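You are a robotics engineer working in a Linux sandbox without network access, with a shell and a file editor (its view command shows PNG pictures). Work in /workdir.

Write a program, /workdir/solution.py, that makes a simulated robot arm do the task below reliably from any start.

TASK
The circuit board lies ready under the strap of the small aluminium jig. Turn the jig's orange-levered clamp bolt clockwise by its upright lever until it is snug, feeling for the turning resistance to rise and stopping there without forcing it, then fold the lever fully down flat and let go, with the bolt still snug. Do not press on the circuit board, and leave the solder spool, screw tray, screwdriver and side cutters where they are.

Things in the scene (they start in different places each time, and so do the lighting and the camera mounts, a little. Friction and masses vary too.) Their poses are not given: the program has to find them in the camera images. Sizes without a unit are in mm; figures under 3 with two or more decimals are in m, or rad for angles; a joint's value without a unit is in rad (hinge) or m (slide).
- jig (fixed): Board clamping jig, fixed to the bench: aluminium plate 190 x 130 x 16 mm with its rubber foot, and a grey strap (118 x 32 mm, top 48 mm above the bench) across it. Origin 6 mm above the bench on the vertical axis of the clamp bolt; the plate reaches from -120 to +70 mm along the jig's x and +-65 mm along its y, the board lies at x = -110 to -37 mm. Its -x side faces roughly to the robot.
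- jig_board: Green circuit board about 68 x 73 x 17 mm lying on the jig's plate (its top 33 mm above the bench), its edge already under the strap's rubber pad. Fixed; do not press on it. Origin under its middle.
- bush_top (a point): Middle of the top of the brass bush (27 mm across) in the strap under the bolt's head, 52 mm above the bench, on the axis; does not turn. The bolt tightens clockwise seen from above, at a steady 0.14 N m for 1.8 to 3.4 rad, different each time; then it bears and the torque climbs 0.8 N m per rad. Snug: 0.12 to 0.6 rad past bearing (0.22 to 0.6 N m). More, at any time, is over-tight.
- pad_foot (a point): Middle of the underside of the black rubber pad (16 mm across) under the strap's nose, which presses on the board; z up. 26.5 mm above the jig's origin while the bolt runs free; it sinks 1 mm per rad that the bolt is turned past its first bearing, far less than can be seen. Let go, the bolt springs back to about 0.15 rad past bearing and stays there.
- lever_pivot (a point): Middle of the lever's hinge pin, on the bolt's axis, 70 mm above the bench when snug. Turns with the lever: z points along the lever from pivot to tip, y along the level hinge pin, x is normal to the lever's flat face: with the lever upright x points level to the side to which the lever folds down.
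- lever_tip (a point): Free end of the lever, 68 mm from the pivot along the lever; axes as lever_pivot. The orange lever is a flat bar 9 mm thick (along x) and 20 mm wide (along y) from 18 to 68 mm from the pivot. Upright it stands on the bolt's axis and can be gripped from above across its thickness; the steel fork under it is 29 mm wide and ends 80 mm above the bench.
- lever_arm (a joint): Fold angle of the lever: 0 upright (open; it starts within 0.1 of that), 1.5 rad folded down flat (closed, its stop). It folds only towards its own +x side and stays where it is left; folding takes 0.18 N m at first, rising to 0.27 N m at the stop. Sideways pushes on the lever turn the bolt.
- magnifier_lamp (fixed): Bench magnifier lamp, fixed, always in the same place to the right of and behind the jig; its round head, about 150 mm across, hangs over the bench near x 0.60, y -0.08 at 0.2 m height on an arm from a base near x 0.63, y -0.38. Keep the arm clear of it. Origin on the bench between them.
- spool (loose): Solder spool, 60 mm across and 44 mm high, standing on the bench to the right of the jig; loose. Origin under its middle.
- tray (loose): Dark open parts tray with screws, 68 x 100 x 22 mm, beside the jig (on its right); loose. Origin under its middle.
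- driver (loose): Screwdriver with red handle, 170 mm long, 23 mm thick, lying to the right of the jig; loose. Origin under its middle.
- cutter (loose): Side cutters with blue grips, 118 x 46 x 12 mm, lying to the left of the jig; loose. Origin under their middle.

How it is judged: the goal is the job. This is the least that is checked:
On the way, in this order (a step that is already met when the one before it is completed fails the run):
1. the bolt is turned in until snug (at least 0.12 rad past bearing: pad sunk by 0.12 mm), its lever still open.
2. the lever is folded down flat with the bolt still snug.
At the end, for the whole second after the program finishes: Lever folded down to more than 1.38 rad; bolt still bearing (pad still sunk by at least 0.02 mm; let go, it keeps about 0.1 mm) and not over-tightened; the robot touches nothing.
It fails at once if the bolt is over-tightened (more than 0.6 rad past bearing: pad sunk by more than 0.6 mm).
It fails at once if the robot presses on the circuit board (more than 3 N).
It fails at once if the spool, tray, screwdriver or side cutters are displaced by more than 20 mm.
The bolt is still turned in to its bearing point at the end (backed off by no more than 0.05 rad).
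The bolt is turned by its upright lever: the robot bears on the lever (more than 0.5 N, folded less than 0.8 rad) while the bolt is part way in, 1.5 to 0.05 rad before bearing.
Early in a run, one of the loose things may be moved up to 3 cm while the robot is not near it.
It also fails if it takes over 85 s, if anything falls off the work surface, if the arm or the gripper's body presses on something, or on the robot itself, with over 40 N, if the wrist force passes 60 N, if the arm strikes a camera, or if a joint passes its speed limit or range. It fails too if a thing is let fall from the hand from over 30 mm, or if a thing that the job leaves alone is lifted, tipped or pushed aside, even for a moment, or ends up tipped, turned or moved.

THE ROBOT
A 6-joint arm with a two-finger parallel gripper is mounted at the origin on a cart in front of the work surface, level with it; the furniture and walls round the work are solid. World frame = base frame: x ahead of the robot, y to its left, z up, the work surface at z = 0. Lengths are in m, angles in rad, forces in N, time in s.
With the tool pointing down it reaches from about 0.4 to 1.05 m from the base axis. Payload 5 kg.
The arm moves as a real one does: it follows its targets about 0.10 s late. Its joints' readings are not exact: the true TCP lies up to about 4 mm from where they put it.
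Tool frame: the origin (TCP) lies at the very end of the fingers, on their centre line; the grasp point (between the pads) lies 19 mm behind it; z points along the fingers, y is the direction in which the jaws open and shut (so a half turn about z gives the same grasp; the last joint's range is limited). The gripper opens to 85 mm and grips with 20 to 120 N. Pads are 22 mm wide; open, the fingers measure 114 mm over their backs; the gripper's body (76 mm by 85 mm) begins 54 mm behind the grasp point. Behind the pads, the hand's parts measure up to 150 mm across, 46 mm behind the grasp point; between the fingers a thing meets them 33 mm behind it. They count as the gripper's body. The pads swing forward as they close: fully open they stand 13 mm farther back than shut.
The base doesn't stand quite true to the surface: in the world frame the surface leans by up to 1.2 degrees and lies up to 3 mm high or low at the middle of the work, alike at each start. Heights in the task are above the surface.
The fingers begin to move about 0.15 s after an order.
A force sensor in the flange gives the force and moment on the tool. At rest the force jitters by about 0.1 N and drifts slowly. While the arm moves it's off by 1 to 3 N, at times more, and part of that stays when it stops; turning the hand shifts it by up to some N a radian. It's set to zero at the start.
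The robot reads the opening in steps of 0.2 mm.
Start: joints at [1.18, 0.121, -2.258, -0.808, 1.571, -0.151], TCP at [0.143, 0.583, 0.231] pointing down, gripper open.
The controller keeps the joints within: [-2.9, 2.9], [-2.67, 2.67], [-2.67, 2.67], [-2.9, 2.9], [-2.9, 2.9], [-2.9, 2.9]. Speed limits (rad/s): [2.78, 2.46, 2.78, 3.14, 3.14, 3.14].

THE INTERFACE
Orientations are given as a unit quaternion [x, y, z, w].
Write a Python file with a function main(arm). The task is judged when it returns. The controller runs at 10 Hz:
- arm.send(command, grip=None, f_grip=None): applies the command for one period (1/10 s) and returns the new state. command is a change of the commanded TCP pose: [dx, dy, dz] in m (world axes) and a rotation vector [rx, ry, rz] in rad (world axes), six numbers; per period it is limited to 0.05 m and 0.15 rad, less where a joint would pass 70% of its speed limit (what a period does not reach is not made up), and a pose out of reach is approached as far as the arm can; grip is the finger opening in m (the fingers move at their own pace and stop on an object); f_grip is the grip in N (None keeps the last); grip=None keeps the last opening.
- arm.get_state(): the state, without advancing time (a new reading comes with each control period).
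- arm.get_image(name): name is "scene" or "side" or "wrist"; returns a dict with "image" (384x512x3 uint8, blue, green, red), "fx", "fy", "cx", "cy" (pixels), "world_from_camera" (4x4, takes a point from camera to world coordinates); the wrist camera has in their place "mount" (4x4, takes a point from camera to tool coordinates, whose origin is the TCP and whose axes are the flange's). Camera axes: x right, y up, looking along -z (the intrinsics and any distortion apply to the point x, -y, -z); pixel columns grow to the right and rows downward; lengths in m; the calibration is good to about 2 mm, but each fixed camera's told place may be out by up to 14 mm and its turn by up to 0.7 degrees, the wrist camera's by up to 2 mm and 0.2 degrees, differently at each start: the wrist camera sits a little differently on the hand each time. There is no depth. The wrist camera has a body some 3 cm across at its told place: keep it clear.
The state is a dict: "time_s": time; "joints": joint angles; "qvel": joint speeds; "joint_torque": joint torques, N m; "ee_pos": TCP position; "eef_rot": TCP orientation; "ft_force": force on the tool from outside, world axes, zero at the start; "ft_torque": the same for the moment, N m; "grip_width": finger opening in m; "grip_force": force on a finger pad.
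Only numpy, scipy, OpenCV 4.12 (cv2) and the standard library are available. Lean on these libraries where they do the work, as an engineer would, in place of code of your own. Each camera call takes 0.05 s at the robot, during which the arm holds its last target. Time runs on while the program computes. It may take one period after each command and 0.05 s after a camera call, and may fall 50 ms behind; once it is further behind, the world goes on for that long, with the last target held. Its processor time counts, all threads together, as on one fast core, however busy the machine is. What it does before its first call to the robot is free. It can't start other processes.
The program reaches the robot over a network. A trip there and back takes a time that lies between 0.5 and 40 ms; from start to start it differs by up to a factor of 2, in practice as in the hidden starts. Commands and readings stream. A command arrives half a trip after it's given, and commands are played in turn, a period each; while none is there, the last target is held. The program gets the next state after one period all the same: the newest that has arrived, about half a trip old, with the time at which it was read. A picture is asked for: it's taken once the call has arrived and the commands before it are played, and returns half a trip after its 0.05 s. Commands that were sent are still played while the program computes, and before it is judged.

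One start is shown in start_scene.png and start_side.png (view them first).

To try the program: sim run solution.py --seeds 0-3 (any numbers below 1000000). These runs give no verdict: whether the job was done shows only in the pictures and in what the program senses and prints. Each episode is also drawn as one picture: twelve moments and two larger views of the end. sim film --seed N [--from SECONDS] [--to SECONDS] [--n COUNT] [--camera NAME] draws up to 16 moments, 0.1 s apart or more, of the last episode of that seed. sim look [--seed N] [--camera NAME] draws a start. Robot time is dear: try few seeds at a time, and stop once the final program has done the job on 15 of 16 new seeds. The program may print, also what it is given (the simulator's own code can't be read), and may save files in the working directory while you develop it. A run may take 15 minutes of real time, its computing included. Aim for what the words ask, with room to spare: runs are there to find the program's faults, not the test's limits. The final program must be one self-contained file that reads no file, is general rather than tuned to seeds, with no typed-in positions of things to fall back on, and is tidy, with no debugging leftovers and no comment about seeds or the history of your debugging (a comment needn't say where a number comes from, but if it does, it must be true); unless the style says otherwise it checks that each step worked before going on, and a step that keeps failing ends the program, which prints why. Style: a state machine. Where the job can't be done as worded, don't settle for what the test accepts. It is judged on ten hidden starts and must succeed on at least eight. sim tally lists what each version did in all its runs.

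View /workdir/start_scene.png

View /workdir/start_side.png

```bash
cd /workdir; ls -la; sim --help; sim run --help; sim look --help; sim film --help; python3 -V; nproc
```

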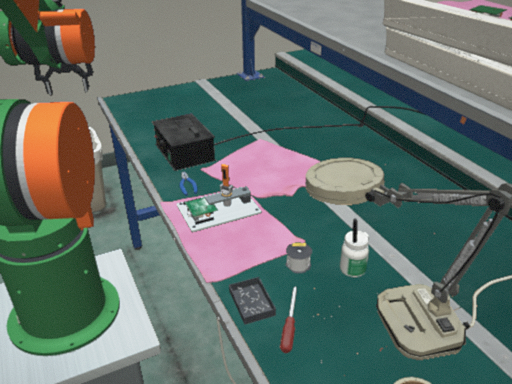

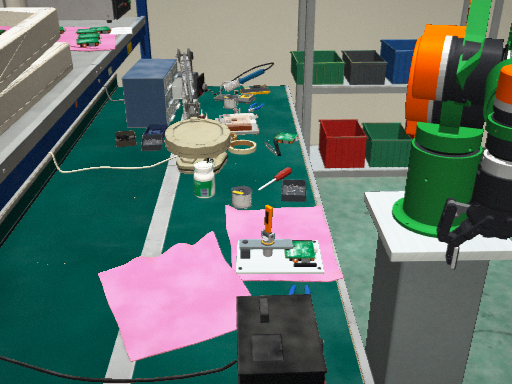

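```text
total 680
drwxr-xr-x  3 agent agent   4096 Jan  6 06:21 .
drwxr-xr-x 23 root  root    4096 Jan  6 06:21 ..
drwxr-xr-x  2 agent agent   4096 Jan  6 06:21 pics
-rw-r--r--  1 agent agent 348771 Jan  1  1970 start_scene.png
-rw-r--r--  1 agent agent 330184 Jan  1  1970 start_side.png
usage: sim [-h] {run,look,film,tally} ...

positional arguments:
  {run,look,film,tally}

options:
  -h, --help            show this help message and exit
usage: sim run [-h] [--seeds SEEDS] [--film] program

positional arguments:
  program

options:
  -h, --help     show this help message and exit
  --seeds SEEDS
  --film
usage: sim look [-h] [--seed SEED] [--camera CAMERA]

options:
  -h, --help       show this help message and exit
  --seed SEED
  --camera CAMERA
usage: sim film [-h] [--seed SEED] [--from START] [--to STOP] [--n N]
                [--camera CAMERA]

options:
  -h, --help       show this help message and exit
  --seed SEED
  --from START
  --to STOP
  --n N
  --camera CAMERA
Python 3.13.15
4
```

```bash
cd /workdir; sim look --seed 1; sim look --seed 2 --camera wrist; sim look --seed 3 --camera side; ls pics; sim tally; python3 -c "import cv2,scipy,numpy;print(cv2.__version__,scipy.__version__,numpy.__version__)"; pip list 2>/dev/null
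```

```text
picture: /workdir/pics/look_1.png
picture: /workdir/pics/look_2.png
picture: /workdir/pics/look_3.png
look_1.png
look_2.png
look_3.png
no runs yet
4.12.0 1.16.1 2.3.5
```

View /workdir/pics/look_1.png

View /workdir/pics/look_2.png

View /workdir/pics/look_3.png

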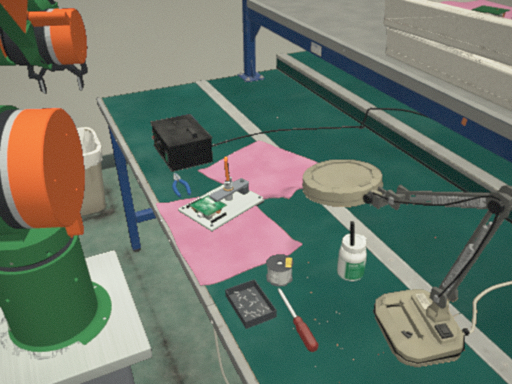

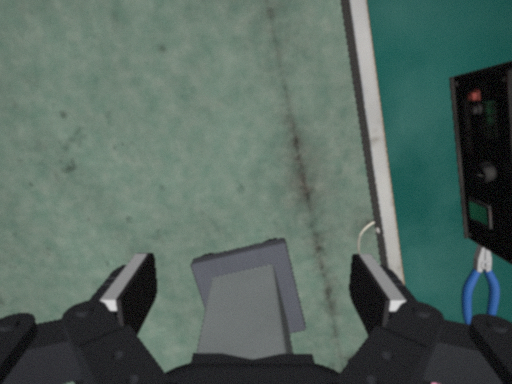

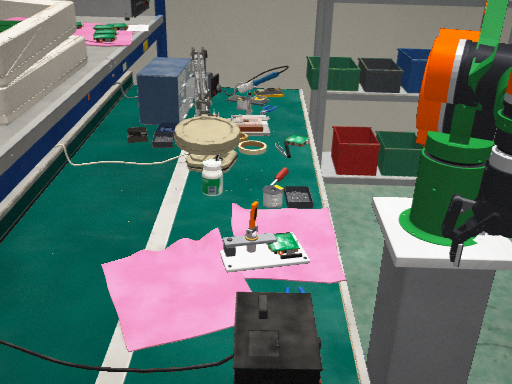

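```bash
cd /workdir; mkdir -p d; cat > p0.py <<'E'
import numpy as np, cv2, pickle, time
def main(arm):
    np.set_printoptions(precision=4,suppress=True)
    s=arm.get_state(); print(s)
    D={}
    for n in ("scene","side","wrist"):
        im=arm.get_image(n); D[n]=im
        print(n,{k:v for k,v in im.items() if k!='image'})
    D['s']=s
    pickle.dump(D,open('/workdir/d/p0_%d.pkl'%int(time.time()*1000),'wb'))
E
sim run p0.py --seeds 0-1; ls d pics
```

```text
seed 0: ran (1.46 s)
  peaks (forces smoothed over 0.04 s; joint_speed as a share of its limit): {'wrist_N': 0.03, 'joint_speed': 0.0}
  printed:
    {'time_s': 0.0, 'joints': array([ 1.1799,  0.1213, -2.2581, -0.8082,  1.5708, -0.1512]), 'qvel': array([ 0.0021, -0.0012, -0.0046, -0.0019, -0.0032, -0.0001]), 'joint_torque': array([ -0.7109, -51.7555,  39.9042,  -9.9786,  -0.0183,   0.0094]), 'ee_pos': array([0.1425, 0.5828, 0.2311]), 'eef_rot': array([ 0.7866,  0.6175, -0.0001,  0.0001]), 'ft_force': array([0., 0., 0.]), 'ft_torque': array([-0.0001, -0.0011,  0.0007]), 'grip_force': 0.0, 'grip_width': 0.085405}
    scene {'fx': 496.35614446039483, 'fy': 496.35614446039483, 'cx': 264.44931244077753, 'cy': 196.52174357385985, 'world_from_camera': array([[ 0.8969,  0.2784, -0.3436,  0.0682],
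           [-0.4402,  0.4863, -0.7548, -0.828 ],
           [-0.0431,  0.8282,  0.5587,  0.7583],
           [ 0.    ,  0.    ,  0.    ,  1.    ]])}
    side {'fx': 552.8943469439332, 'fy': 552.8943469439332, 'cx': 253.63362437663338, 'cy': 196.54981090937312, 'world_from_camera': array([[-0.9999,  0.0045,  0.0124,  0.4884],
           [ 0.0095, -0.4102,  0.9119,  1.2595],
           [ 0.0091,  0.912 ,  0.4102,  0.6447],
           [ 0.    ,  0.    ,  0.    ,  1.    ]])}
    wrist {'fx': 328.86804389643, 'fy': 328.86804389643, 'cx': 253.03899364598138, 'cy': 195.24020097646357, 'mount': array([[ 0.0013,  0.9591,  0.283 ,  0.0708],
           [ 1.    , -0.0012, -0.0006, -0.0003],
           [-0.0002,  0.283 , -0.9591, -0.1423],
           [ 0.    ,  0.    ,  0.    ,  1.    ]])}
seed 1: ran (1.46 s)
  peaks (forces smoothed over 0.04 s; joint_speed as a share of its limit): {'wrist_N': 0.03, 'joint_speed': 0.0}
  printed:
    {'time_s': 0.0, 'joints': array([ 1.1799,  0.1213, -2.2581, -0.8083,  1.5708, -0.1511]), 'qvel': array([-0.0005,  0.0007, -0.004 , -0.0005,  0.0042,  0.0033]), 'joint_torque': array([ -0.7059, -51.786 ,  39.9157,  -9.9751,   0.0074,   0.0217]), 'ee_pos': array([0.1425, 0.5828, 0.2311]), 'eef_rot': array([ 0.7866,  0.6175, -0.0001,  0.0001]), 'ft_force': array([0., 0., 0.]), 'ft_torque': array([0.0129, 0.0086, 0.0048]), 'grip_force': 0.0, 'grip_width': 0.085405}
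    scene {'fx': 496.35614446039483, 'fy': 496.35614446039483, 'cx': 264.44931244077753, 'cy': 196.52174357385985, 'world_from_camera': array([[ 0.8996,  0.2534, -0.3558,  0.0878],
           [-0.4366,  0.4973, -0.7497, -0.8073],
           [-0.013 ,  0.8297,  0.558 ,  0.7528],
           [ 0.    ,  0.    ,  0.    ,  1.    ]])}
    side {'fx': 552.8943469439332, 'fy': 552.8943469439332, 'cx': 253.63362437663338, 'cy': 196.54981090937312, 'world_from_camera': array([[-0.9995, -0.0018,  0.03  ,  0.5066],
           [ 0.028 , -0.423 ,  0.9057,  1.2639],
           [ 0.011 ,  0.9061,  0.4229,  0.6686],
           [ 0.    ,  0.    ,  0.    ,  1.    ]])}
    wrist {'fx': 328.86804389643, 'fy': 328.86804389643, 'cx': 253.03899364598138, 'cy': 195.24020097646357, 'mount': array([[ 0.0013,  0.9591,  0.283 ,  0.0708],
           [ 1.    , -0.0012, -0.0006, -0.0003],
           [-0.0002,  0.283 , -0.9591, -0.1423],
           [ 0.    ,  0.    ,  0.    ,  1.    ]])}
2 run
d:
p0_1799216599925.pkl
p0_1799216602507.pkl

pics:
look_1.png
look_2.png
look_3.png
```

```bash
cd /workdir; cat > a0.py <<'E'
import pickle,glob,cv2,numpy as np
rows=[]
for f in sorted(glob.glob('d/p0*')):
    D=pickle.load(open(f,'rb')); row=[]
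    for n in('scene','side'):
        im=D[n]['image']; hsv=cv2.cvtColor(im,cv2.COLOR_BGR2HSV)
        m=cv2.inRange(hsv,(5,140,90),(22,255,255))
        k,l,st,c=cv2.connectedComponentsWithStats(m)
        print(n,[(tuple(st[i]),c[i].round(1).tolist()) for i in range(1,k) if st[i,4]>10])
        u,v=(225,195) if n=='scene' else (268,235)
        row.append(cv2.resize(im[v-50:v+50,u-60:u+60],None,fx=5,fy=5,interpolation=cv2.INTER_CUBIC))
    rows.append(np.hstack(row))
cv2.imwrite('pics/a.png',np.vstack(rows))
E
python3 a0.py | sed 's/np.int32//g'
```

View /workdir/pics/a.png

```text
scene [(((0), (0), (87), (65), (2563)), [53.9, 28.4]), (((0), (40), (7), (17), (40)), [2.4, 48.9]), (((7), (108), (78), (130), (8100)), [46.6, 169.4]), (((462), (119), (4), (6), (17)), [463.5, 121.2]), (((224), (157), (5), (24), (62)), [226.2, 168.2])]
side [(((404), (28), (60), (116), (2860)), [424.0, 77.8]), (((493), (59), (19), (37), (572)), [503.4, 77.2]), (((245), (98), (25), (4), (53)), [259.1, 99.7]), (((230), (131), (22), (6), (89)), [241.0, 134.2]), (((346), (141), (20), (4), (34)), [357.4, 143.5]), (((232), (147), (22), (5), (75)), [242.0, 149.0]), (((255), (213), (8), (29), (156)), [257.9, 227.1]), (((252), (249), (12), (4), (17)), [257.9, 251.2]), (((286), (260), (6), (5), (16)), [288.8, 261.8])]
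scene [(((14), (0), (82), (60), (2303)), [66.5, 25.9]), (((10), (21), (2), (14), (25)), [10.5, 27.3]), (((11), (36), (8), (17), (32)), [14.1, 44.8]), (((23), (101), (74), (127), (7526)), [60.3, 160.9]), (((469), (107), (4), (6), (13)), [470.5, 109.8]), (((246), (164), (6), (8), (29)), [248.1, 166.1]), (((247), (176), (6), (9), (28)), [249.2, 180.5])]
side [(((467), (0), (3), (16), (16)), [468.0, 7.5]), (((407), (31), (58), (119), (2841)), [425.8, 81.4]), (((493), (56), (19), (37), (556)), [503.7, 74.2]), (((251), (107), (24), (4), (50)), [264.1, 108.3]), (((233), (140), (22), (5), (86)), [243.5, 142.0]), (((236), (155), (21), (5), (58)), [245.9, 156.7]), (((251), (205), (9), (27), (179)), [255.1, 217.6]), (((276), (260), (5), (4), (13)), [278.1, 261.6])]
```

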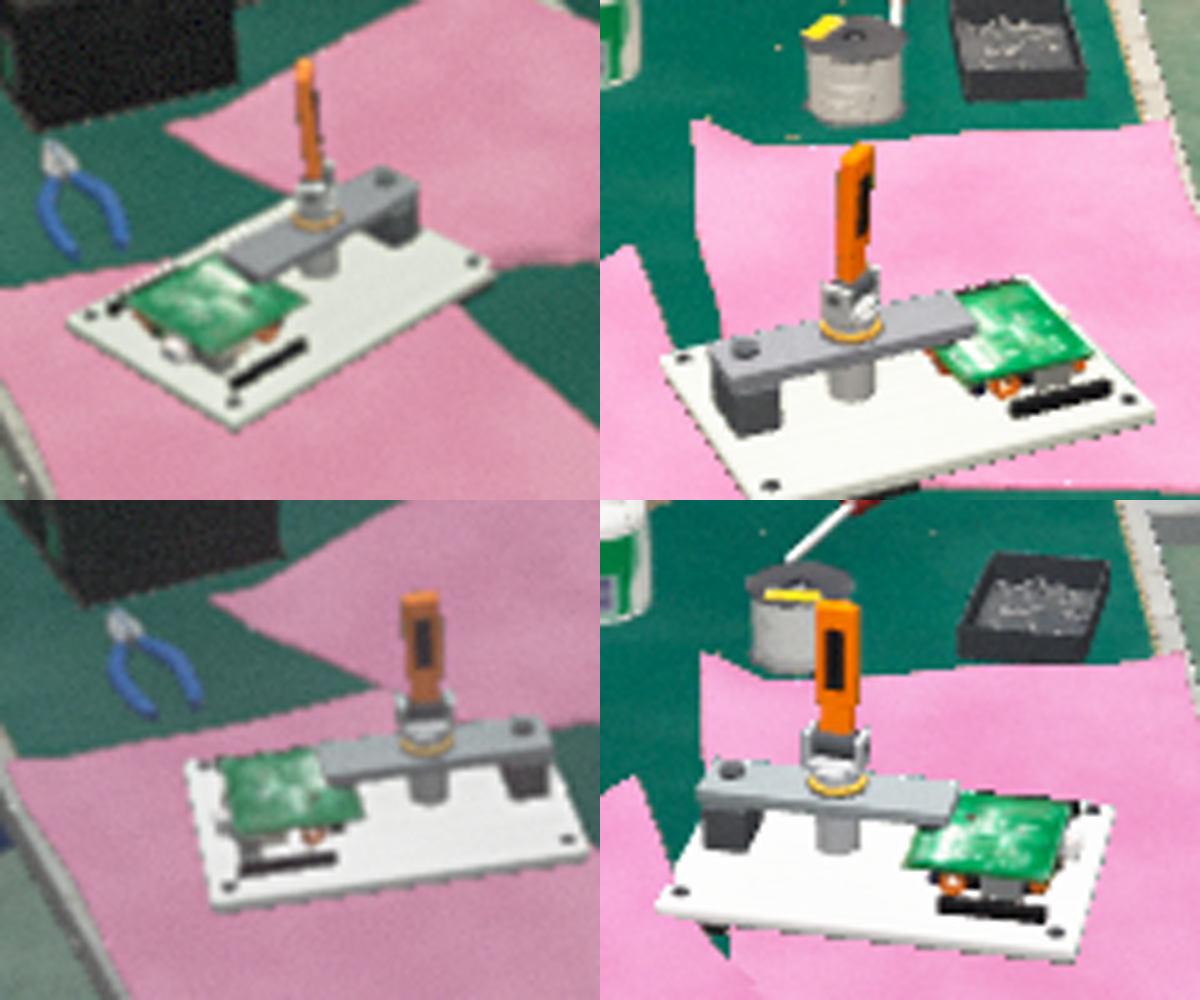

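```bash
cd /workdir; cat > lib.py <<'E'
import numpy as np, cv2, pickle, time
from scipy.spatial.transform import Rotation as Rot
np.set_printoptions(precision=4,suppress=True,linewidth=150)
def down(yaw): return Rot.from_euler('z',yaw)*Rot.from_euler('x',np.pi)
def ray(im,T,u,v):
    d=T[:3,:3]@np.array([(u-im['cx'])/im['fx'],-(v-im['cy'])/im['fy'],-1]); return T[:3,3],d/np.linalg.norm(d)
def coarse(ims):
    C=[]
    for im in ims:
        hsv=cv2.cvtColor(im['image'],cv2.COLOR_BGR2HSV)
        m=cv2.inRange(hsv,(5,130,80),(20,255,255))
        m=cv2.morphologyEx(m,cv2.MORPH_CLOSE,np.ones((7,3),np.uint8))
        k,l,st,c=cv2.connectedComponentsWithStats(m); L=[]
        for i in range(1,k):
            if 20<st[i,4]<600 and st[i,3]>st[i,2]:
                o,d=ray(im,im['world_from_camera'],*c[i]); L.append(o+d*(0.112-o[2])/d[2])
        C.append(L)
    a,b=min(((a,b) for a in C[0] for b in C[1]),key=lambda p:np.linalg.norm(p[0]-p[1]))
    print('coarse',a,b); return (a+b)/2
class R:
    def __init__(s,arm):
        s.arm=arm; s.s=arm.get_state(); s.p=s.s['ee_pos'].copy(); s.r=Rot.from_quat(s.s['eef_rot']); s.log=[]; s.tag=''; s.ims=[]
    def step(s,p=None,r=None,**k):
        p=s.p if p is None else np.array(p); r=s.r if r is None else r
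        s.s=s.arm.send(np.r_[p-s.p,(r*s.r.inv()).as_rotvec()],**k); s.p=p; s.r=r
        s.log.append(dict(s.s,tag=s.tag,p=p,r=r.as_quat())); return s.s
    def move(s,p,yaw,y0,v=0.25,w=1.0):
        p=np.array(p);p0=s.p.copy()
        n=int(np.ceil(max(np.linalg.norm(p-p0)/v,abs(yaw-y0)/w,0.3)*10*1.3))
        for i in range(1,n+1):
            a=i/n; a=0.6*(3*a*a-2*a**3)+0.4*a
            s.step(p0+a*(p-p0),down(y0+a*(yaw-y0)))
    def wait(s,n,**k):
        for i in range(n): s.step(**k)
    def snap(s):
        s.wait(5); im=s.arm.get_image('wrist'); im['s']=s.s; s.ims.append(im); return im
E
cat lib.py > p1.py; cat >> p1.py <<'E'
def main(arm):
    f=[arm.get_image('scene'),arm.get_image('side')]
    c=coarse(f)
    r=R(arm); y=1.331
    r.move([0.3,0.45,0.27],y,y)
    for yaw,z,off in [(1.5,.22,0),(1.5,.16,0),(2.9,.16,0),(2.9,.16,0.06),(1.4,.16,0.06),(-0.2,.16,0.06),(-0.2,.16,0),(-1.64,.16,0),(-1.64,.16,0.06)]:
        r.move([c[0]+off*np.cos(yaw),c[1]+off*np.sin(yaw),z+0.01],yaw,y); y=yaw; r.snap()
        print(r.s['time_s'],r.s['ee_pos']-r.p,r.s['joints'],r.s['ft_force'],r.s['ft_torque'])
    pickle.dump(dict(f=f,ims=r.ims,log=r.log,c=c),open('/workdir/d/p1_%d.pkl'%int(time.time()*1000),'wb'))
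E
sim run p1.py --seeds 0
cat > a1.py <<'E'
import pickle,glob,cv2,numpy as np,sys
D=pickle.load(open(sorted(glob.glob('d/p1*'))[-1],'rb'))
I=[i['image'] for i in D['ims']]
cv2.imwrite('pics/a.png',np.vstack([np.hstack(I[k:k+3]) for k in (0,3,6)]))
E
python3 a1.py
```

View /workdir/pics/a.png

```text
seed 0: ran (18.78 s)
  peaks (forces smoothed over 0.04 s; joint_speed as a share of its limit): {'wrist_N': 1.8, 'joint_speed': 0.32}
  printed:
    coarse [0.4788 0.1598 0.112 ] [0.4702 0.1856 0.112 ]
    3.5083 [-0.0004  0.0004  0.0002] [ 0.1702 -0.1075 -2.4929 -0.8147  1.5708 -1.3307] [-1.6463  0.4343 -0.5049] [ 0.0385  0.0703 -0.0059]
    4.4583 [0.0021 0.0007 0.0059] [ 0.1698  0.0818 -2.541  -1.0637  1.571  -1.3308] [-1.1307  0.4167 -0.2412] [-0.0068  0.0633 -0.0039]
    6.9167 [0.0002 0.0001 0.0002] [ 0.1692  0.0928 -2.5411 -1.0631  1.5711 -2.7306] [-9.4744 -5.9874  0.1184] [-0.1993  0.3191 -0.0442]
    7.8667 [-0.     -0.0001 -0.0017] [ 0.2229 -0.0132 -2.6599 -1.0713  1.571  -2.6769] [-8.8924 -5.9503  0.2802] [-0.2016  0.3149 -0.0566]
    10.4167 [-0.0001 -0.0001 -0.0001] [ 0.277   0.1582 -2.4602 -1.0474  1.571  -1.1228] [-0.9039  0.0156  0.3237] [ 0.004   0.0423 -0.0055]
    13.075 [-0.0001  0.0004  0.0003] [ 0.1306  0.1952 -2.4095 -1.0344  1.5711  0.3301] [ 6.4811 -8.3066 -0.2051] [-0.2916 -0.2273 -0.0801]
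    14.025 [ 0.0003  0.0001 -0.0019] [ 0.1694  0.0991 -2.5393 -1.0639  1.5707  0.3694] [ 5.8838 -8.5516  0.1786] [-0.2794 -0.2094 -0.083 ]
    16.475 [0.0003 0.0001 0.0003] [ 0.1695  0.0929 -2.5411 -1.0635  1.5705  1.8094] [ -1.7624 -14.9748  -0.0834] [-0.523   0.0608 -0.1428]
    17.4333 [-0.0006  0.0007 -0.0007] [ 0.0494  0.0481 -2.5947 -1.07    1.5702  1.6881] [ -1.5497 -15.7372  -0.2067] [-0.5474  0.0517 -0.1458]
seed 0 drawn, picture: /workdir/pics/film_3_0.png
1 run
```

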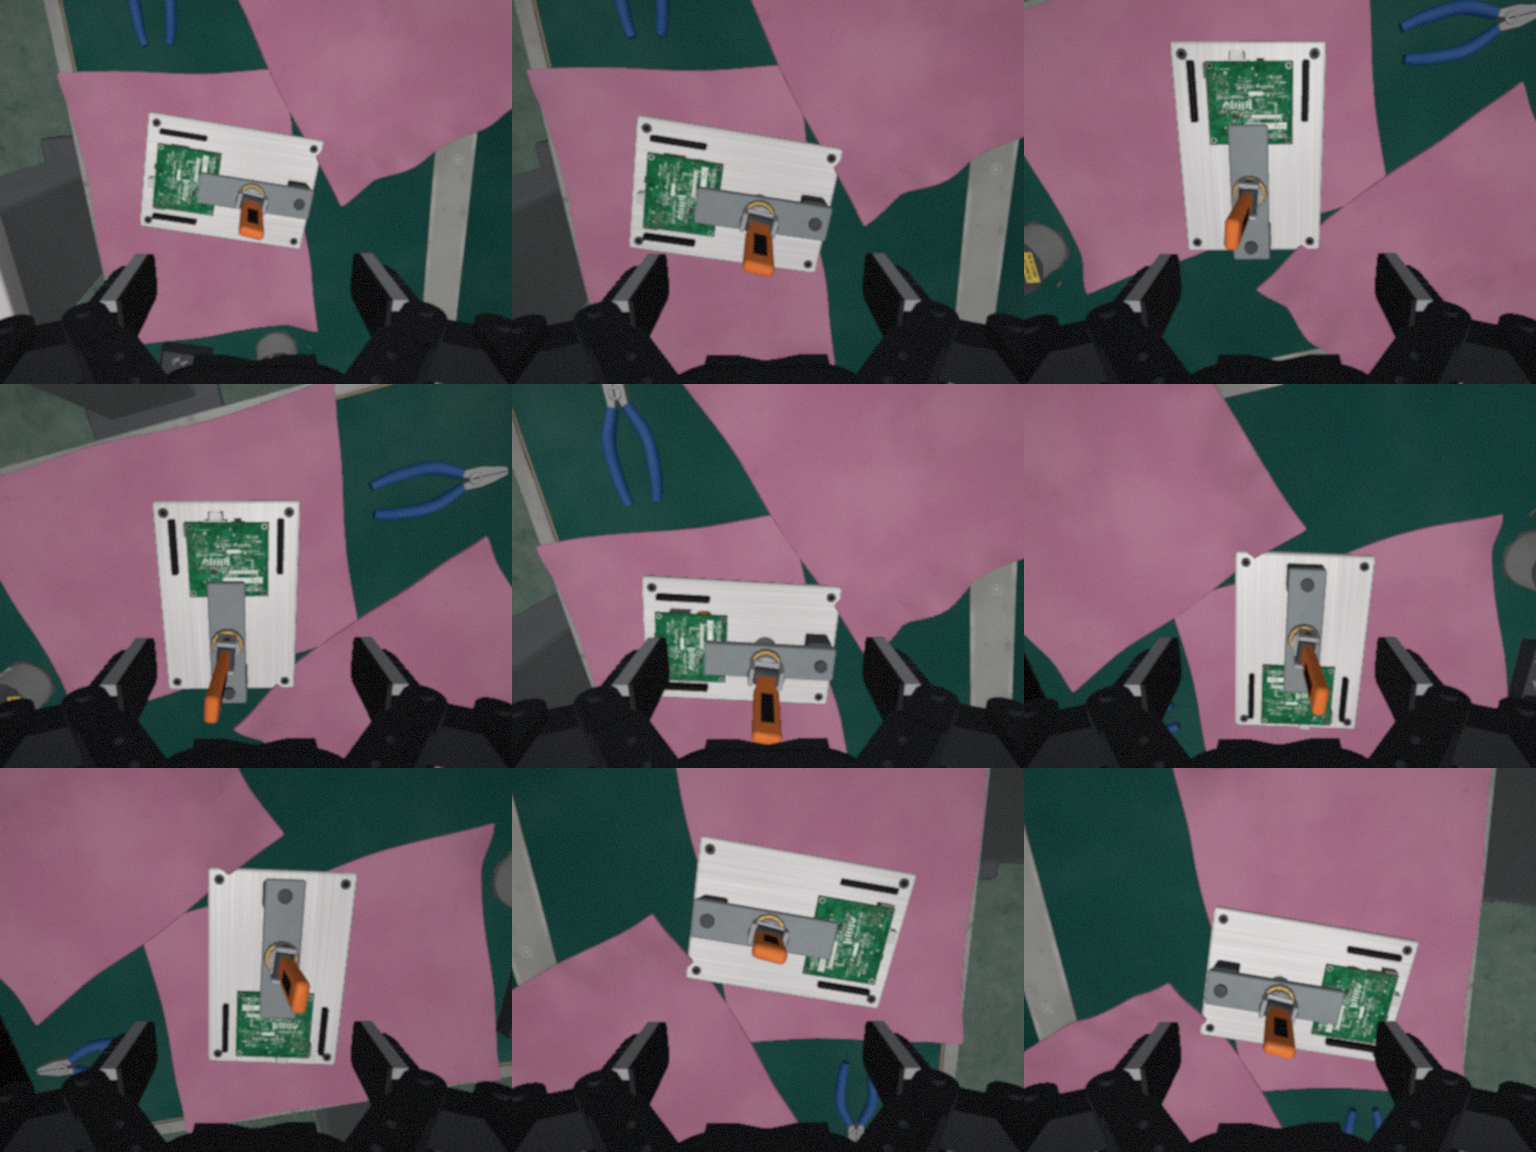

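```bash
cd /workdir; cat > a2.py <<'E'
import pickle,glob,cv2,numpy as np,sys
np.set_printoptions(precision=4,suppress=True,linewidth=170)
D=pickle.load(open(sorted(glob.glob('d/p1*'))[-1],'rb'))
I=[]
for i in D['ims']:
    im=i['image']; m=cv2.inRange(cv2.cvtColor(im,cv2.COLOR_BGR2HSV),(3,150,60),(16,255,255))
    k,l,st,c=cv2.connectedComponentsWithStats(m); u,v=c[1+np.argmax(st[1:,4])]
    I.append(cv2.resize(cv2.getRectSubPix(im,(100,100),(round(u)+.5,round(v)-15.5)),None,fx=5,fy=5,interpolation=cv2.INTER_CUBIC))
cv2.imwrite('pics/a.png',cv2.convertScaleAbs(np.vstack([np.hstack(I[k:k+3]) for k in (0,3,6)]),alpha=1.3))
for l in D['log'][20:75]: print(round(l['time_s'],3),l['p'],l['ee_pos']-l['p'],l['joints'][5].round(3),l['ft_force'],l['ft_torque'])
E
python3 a2.py
```

View /workdir/pics/a.png

View /workdir/pics/film_3_0.png

```text
2.208 [0.3998 0.2914 0.2471] [-0.0129  0.0189  0.0022] -0.925 [-3.0333  0.3505  0.1126] [0.0168 0.0431 0.0107]
2.308 [0.4122 0.2718 0.2443] [-0.0127  0.0186  0.0025] -0.985 [-1.1479  1.6313  1.2468] [0.0152 0.0177 0.0217]
2.408 [0.4241 0.2528 0.2416] [-0.0121  0.018   0.0029] -1.044 [-0.1722  0.444  -0.4153] [0.0079 0.0399 0.0054]
2.508 [0.4354 0.2349 0.239 ] [-0.0115  0.017   0.0029] -1.1 [-2.2952 -0.4502 -1.054 ] [ 0.0159  0.0273 -0.011 ]
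2.608 [0.4458 0.2184 0.2366] [-0.0107  0.0157  0.0025] -1.153 [-1.1719  0.0231 -0.486 ] [ 0.0107  0.0491 -0.0031]
2.708 [0.4551 0.2035 0.2344] [-0.0103  0.0139  0.0015] -1.201 [-1.3879  1.2012 -0.9135] [ 0.0122  0.0342 -0.0076]
2.808 [0.4632 0.1907 0.2326] [-0.0101  0.0117 -0.    ] -1.244 [-1.0155  0.311  -0.5869] [0.0033 0.0396 0.0129]
2.908 [0.4697 0.1804 0.2311] [-0.0088  0.0094 -0.0006] -1.28 [-0.7946 -0.4268 -0.3529] [-0.0127  0.0313 -0.0012]
3.008 [0.4745 0.1727 0.23  ] [-0.0069  0.0069 -0.0008] -1.309 [-2.5158 -0.9335  0.1106] [-0.0047  0.0596 -0.0066]
3.108 [0.4745 0.1727 0.23  ] [-0.0019  0.0003 -0.0013] -1.327 [-0.4516  0.6291 -0.1923] [-0.0206  0.0206 -0.0044]
3.208 [0.4745 0.1727 0.23  ] [-0.0006 -0.0006 -0.0011] -1.33 [-1.6105  0.1065 -0.3209] [ 0.0128  0.0402 -0.0064]
3.308 [0.4745 0.1727 0.23  ] [-0.0006 -0.0001 -0.0006] -1.331 [-1.3705  0.1398 -0.4629] [0.0156 0.0549 0.0114]
3.408 [0.4745 0.1727 0.23  ] [-0.0006  0.0003 -0.0001] -1.331 [-2.0775  0.0495 -0.1832] [0.0093 0.0567 0.0146]
3.508 [0.4745 0.1727 0.23  ] [-0.0004  0.0004  0.0002] -1.331 [-1.6463  0.4343 -0.5049] [ 0.0385  0.0703 -0.0059]
3.658 [0.4745 0.1727 0.2184] [0.0013 0.0007 0.0127] -1.331 [-2.1104 -0.0857 -0.334 ] [0.0071 0.0624 0.0114]
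3.758 [0.4745 0.1727 0.2   ] [0.005  0.0014 0.0267] -1.331 [-0.8358  0.0621  2.4425] [0.0188 0.0373 0.0035]
3.858 [0.4745 0.1727 0.1816] [0.0046 0.0013 0.0268] -1.331 [-0.773   0.3624  0.6943] [0.0069 0.0512 0.0097]
3.958 [0.4745 0.1727 0.17  ] [0.0015 0.0008 0.0147] -1.331 [-1.6023  1.0939 -0.8112] [ 0.0132  0.0593 -0.0011]
4.058 [0.4745 0.1727 0.17  ] [-0.0018  0.0002 -0.0032] -1.331 [-1.1773 -0.0971 -0.1066] [ 0.023   0.0516 -0.0133]
4.158 [0.4745 0.1727 0.17  ] [-0.0029  0.     -0.007 ] -1.331 [-1.3341 -1.1202 -1.4827] [0.0029 0.0382 0.0159]
4.258 [0.4745 0.1727 0.17  ] [0.0001 0.0005 0.0005] -1.331 [-0.9563 -0.6563  0.4739] [0.0094 0.0314 0.0085]
4.358 [0.4745 0.1727 0.17  ] [0.0022 0.0008 0.0063] -1.331 [-1.6022  0.2402 -0.2766] [ 0.0056  0.0533 -0.    ]
4.458 [0.4745 0.1727 0.17  ] [0.0021 0.0007 0.0059] -1.331 [-1.1307  0.4167 -0.2412] [-0.0068  0.0633 -0.0039]
4.617 [0.4745 0.1727 0.17  ] [0.0006 0.0002 0.0013] -1.339 [-1.6599 -0.1017 -0.2126] [ 0.0099  0.0606 -0.0004]
4.717 [0.4745 0.1727 0.17  ] [ 0.0001  0.0001 -0.    ] -1.374 [-1.7733  0.0752  0.2051] [0.0125 0.0659 0.0239]
4.817 [0.4745 0.1727 0.17  ] [ 0.0001  0.     -0.0001] -1.422 [-1.8722  0.1517 -0.1855] [ 0.0055  0.047  -0.002 ]
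4.917 [0.4745 0.1727 0.17  ] [ 0.0001  0.     -0.0001] -1.482 [-1.9487  0.4144  0.4903] [ 0.0044  0.0777 -0.0037]
5.017 [0.4745 0.1727 0.17  ] [ 0.0001  0.0001 -0.0001] -1.551 [-2.6537 -0.4014  0.0542] [-0.0055  0.0986 -0.0014]
5.117 [0.4745 0.1727 0.17  ] [ 0.0001  0.     -0.0001] -1.628 [-4.403  -0.0251 -0.148 ] [-0.002   0.1225 -0.0129]
5.217 [0.4745 0.1727 0.17  ] [ 0.0001  0.0001 -0.0001] -1.712 [-3.408  -1.076   0.4942] [ 0.0016  0.1605 -0.0014]
5.317 [0.4745 0.1727 0.17  ] [ 0.0001  0.0001 -0.0001] -1.801 [-4.5603 -0.6805 -0.9125] [ 0.0013  0.1602 -0.013 ]
5.417 [0.4745 0.1727 0.17  ] [ 0.0001  0.     -0.0001] -1.894 [-5.8246 -0.3271 -0.8636] [-0.0414  0.1941  0.0064]
5.517 [0.4745 0.1727 0.17  ] [ 0.0001  0.     -0.0001] -1.989 [-6.882  -2.1359  1.2086] [-0.0487  0.2028  0.0083]
5.617 [0.4745 0.1727 0.17  ] [ 0.0001  0.     -0.0001] -2.084 [-7.1715 -1.2414  0.5967] [-0.0563  0.2481 -0.0132]
5.717 [0.4745 0.1727 0.17  ] [ 0.0001  0.0001 -0.0001] -2.178 [-6.713  -3.0887  0.6536] [-0.0748  0.2394 -0.0221]
5.817 [0.4745 0.1727 0.17  ] [ 0.0001  0.     -0.0001] -2.271 [-7.3689 -3.1899  0.5415] [-0.0914  0.2661 -0.0198]
5.917 [0.4745 0.1727 0.17  ] [ 0.0001  0.0001 -0.0001] -2.359 [-7.411  -3.8343  0.7504] [-0.1253  0.2517 -0.0331]
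6.017 [0.4745 0.1727 0.17  ] [ 0.0001  0.0001 -0.0001] -2.443 [-8.4905 -3.4952  0.5254] [-0.1231  0.2978 -0.0136]
6.117 [0.4745 0.1727 0.17  ] [ 0.0002  0.     -0.0001] -2.519 [-8.8201 -4.2502  0.1887] [-0.1586  0.2889 -0.0378]
6.217 [0.4745 0.1727 0.17  ] [ 0.0001  0.0001 -0.0001] -2.588 [-8.9614 -6.2332  0.5782] [-0.1918  0.2948 -0.0423]
6.317 [0.4745 0.1727 0.17  ] [ 0.0001  0.     -0.0001] -2.647 [-9.53   -5.8891  0.6866] [-0.1864  0.3113 -0.0381]
6.417 [0.4745 0.1727 0.17  ] [ 0.0001  0.0001 -0.0001] -2.694 [-9.7525 -5.5764 -0.2619] [-0.1898  0.321  -0.0339]
6.517 [0.4745 0.1727 0.17  ] [ 0.0001  0.     -0.0001] -2.725 [-9.5239 -6.3593  0.0537] [-0.2009  0.3265 -0.0469]
6.617 [0.4745 0.1727 0.17  ] [ 0.0001  0.0001 -0.0001] -2.729 [-9.1354 -5.6772  0.262 ] [-0.2086  0.3121 -0.0434]
6.717 [0.4745 0.1727 0.17  ] [ 0.0001  0.     -0.0001] -2.73 [-9.3173 -6.1453  0.2152] [-0.2023  0.3049 -0.0426]
6.817 [0.4745 0.1727 0.17  ] [0.0001 0.     0.0001] -2.731 [-9.0536 -5.892  -0.0703] [-0.1832  0.3293 -0.0462]
6.917 [0.4745 0.1727 0.17  ] [0.0002 0.0001 0.0002] -2.731 [-9.4744 -5.9874  0.1184] [-0.1993  0.3191 -0.0442]
7.067 [0.4632 0.1755 0.17  ] [ 0.0104 -0.0025  0.0002] -2.73 [-8.1923 -6.3344  0.6397] [-0.2147  0.2179 -0.0393]
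7.167 [0.4454 0.1799 0.17  ] [ 0.0181 -0.0046 -0.0008] -2.72 [-7.3959 -5.0213  1.7797] [-0.2118  0.1949 -0.052 ]
7.267 [0.4275 0.1843 0.17  ] [ 0.0167 -0.0048 -0.0017] -2.705 [-9.7478 -5.2336 -0.4743] [-0.1992  0.2972 -0.0511]
7.367 [0.4162 0.1871 0.17  ] [ 0.0097 -0.0033 -0.0007] -2.689 [-9.1773 -5.7183 -0.0052] [-0.2034  0.3529 -0.0552]
7.467 [0.4162 0.1871 0.17  ] [-0.0004 -0.0002  0.0015] -2.679 [-10.4415  -5.5593  -0.1946] [-0.1938  0.3822 -0.0419]
7.567 [0.4162 0.1871 0.17  ] [-0.0004  0.0006  0.0028] -2.678 [-8.8192 -5.8896  0.2644] [-0.1926  0.3176 -0.0491]
7.667 [0.4162 0.1871 0.17  ] [0.0005 0.0005 0.0006] -2.677 [-9.2236 -5.8081 -0.6443] [-0.1965  0.2853 -0.0488]
7.767 [0.4162 0.1871 0.17  ] [-0.0001  0.     -0.0018] -2.677 [-9.0391 -5.8795 -0.0392] [-0.1981  0.3095 -0.0522]
```

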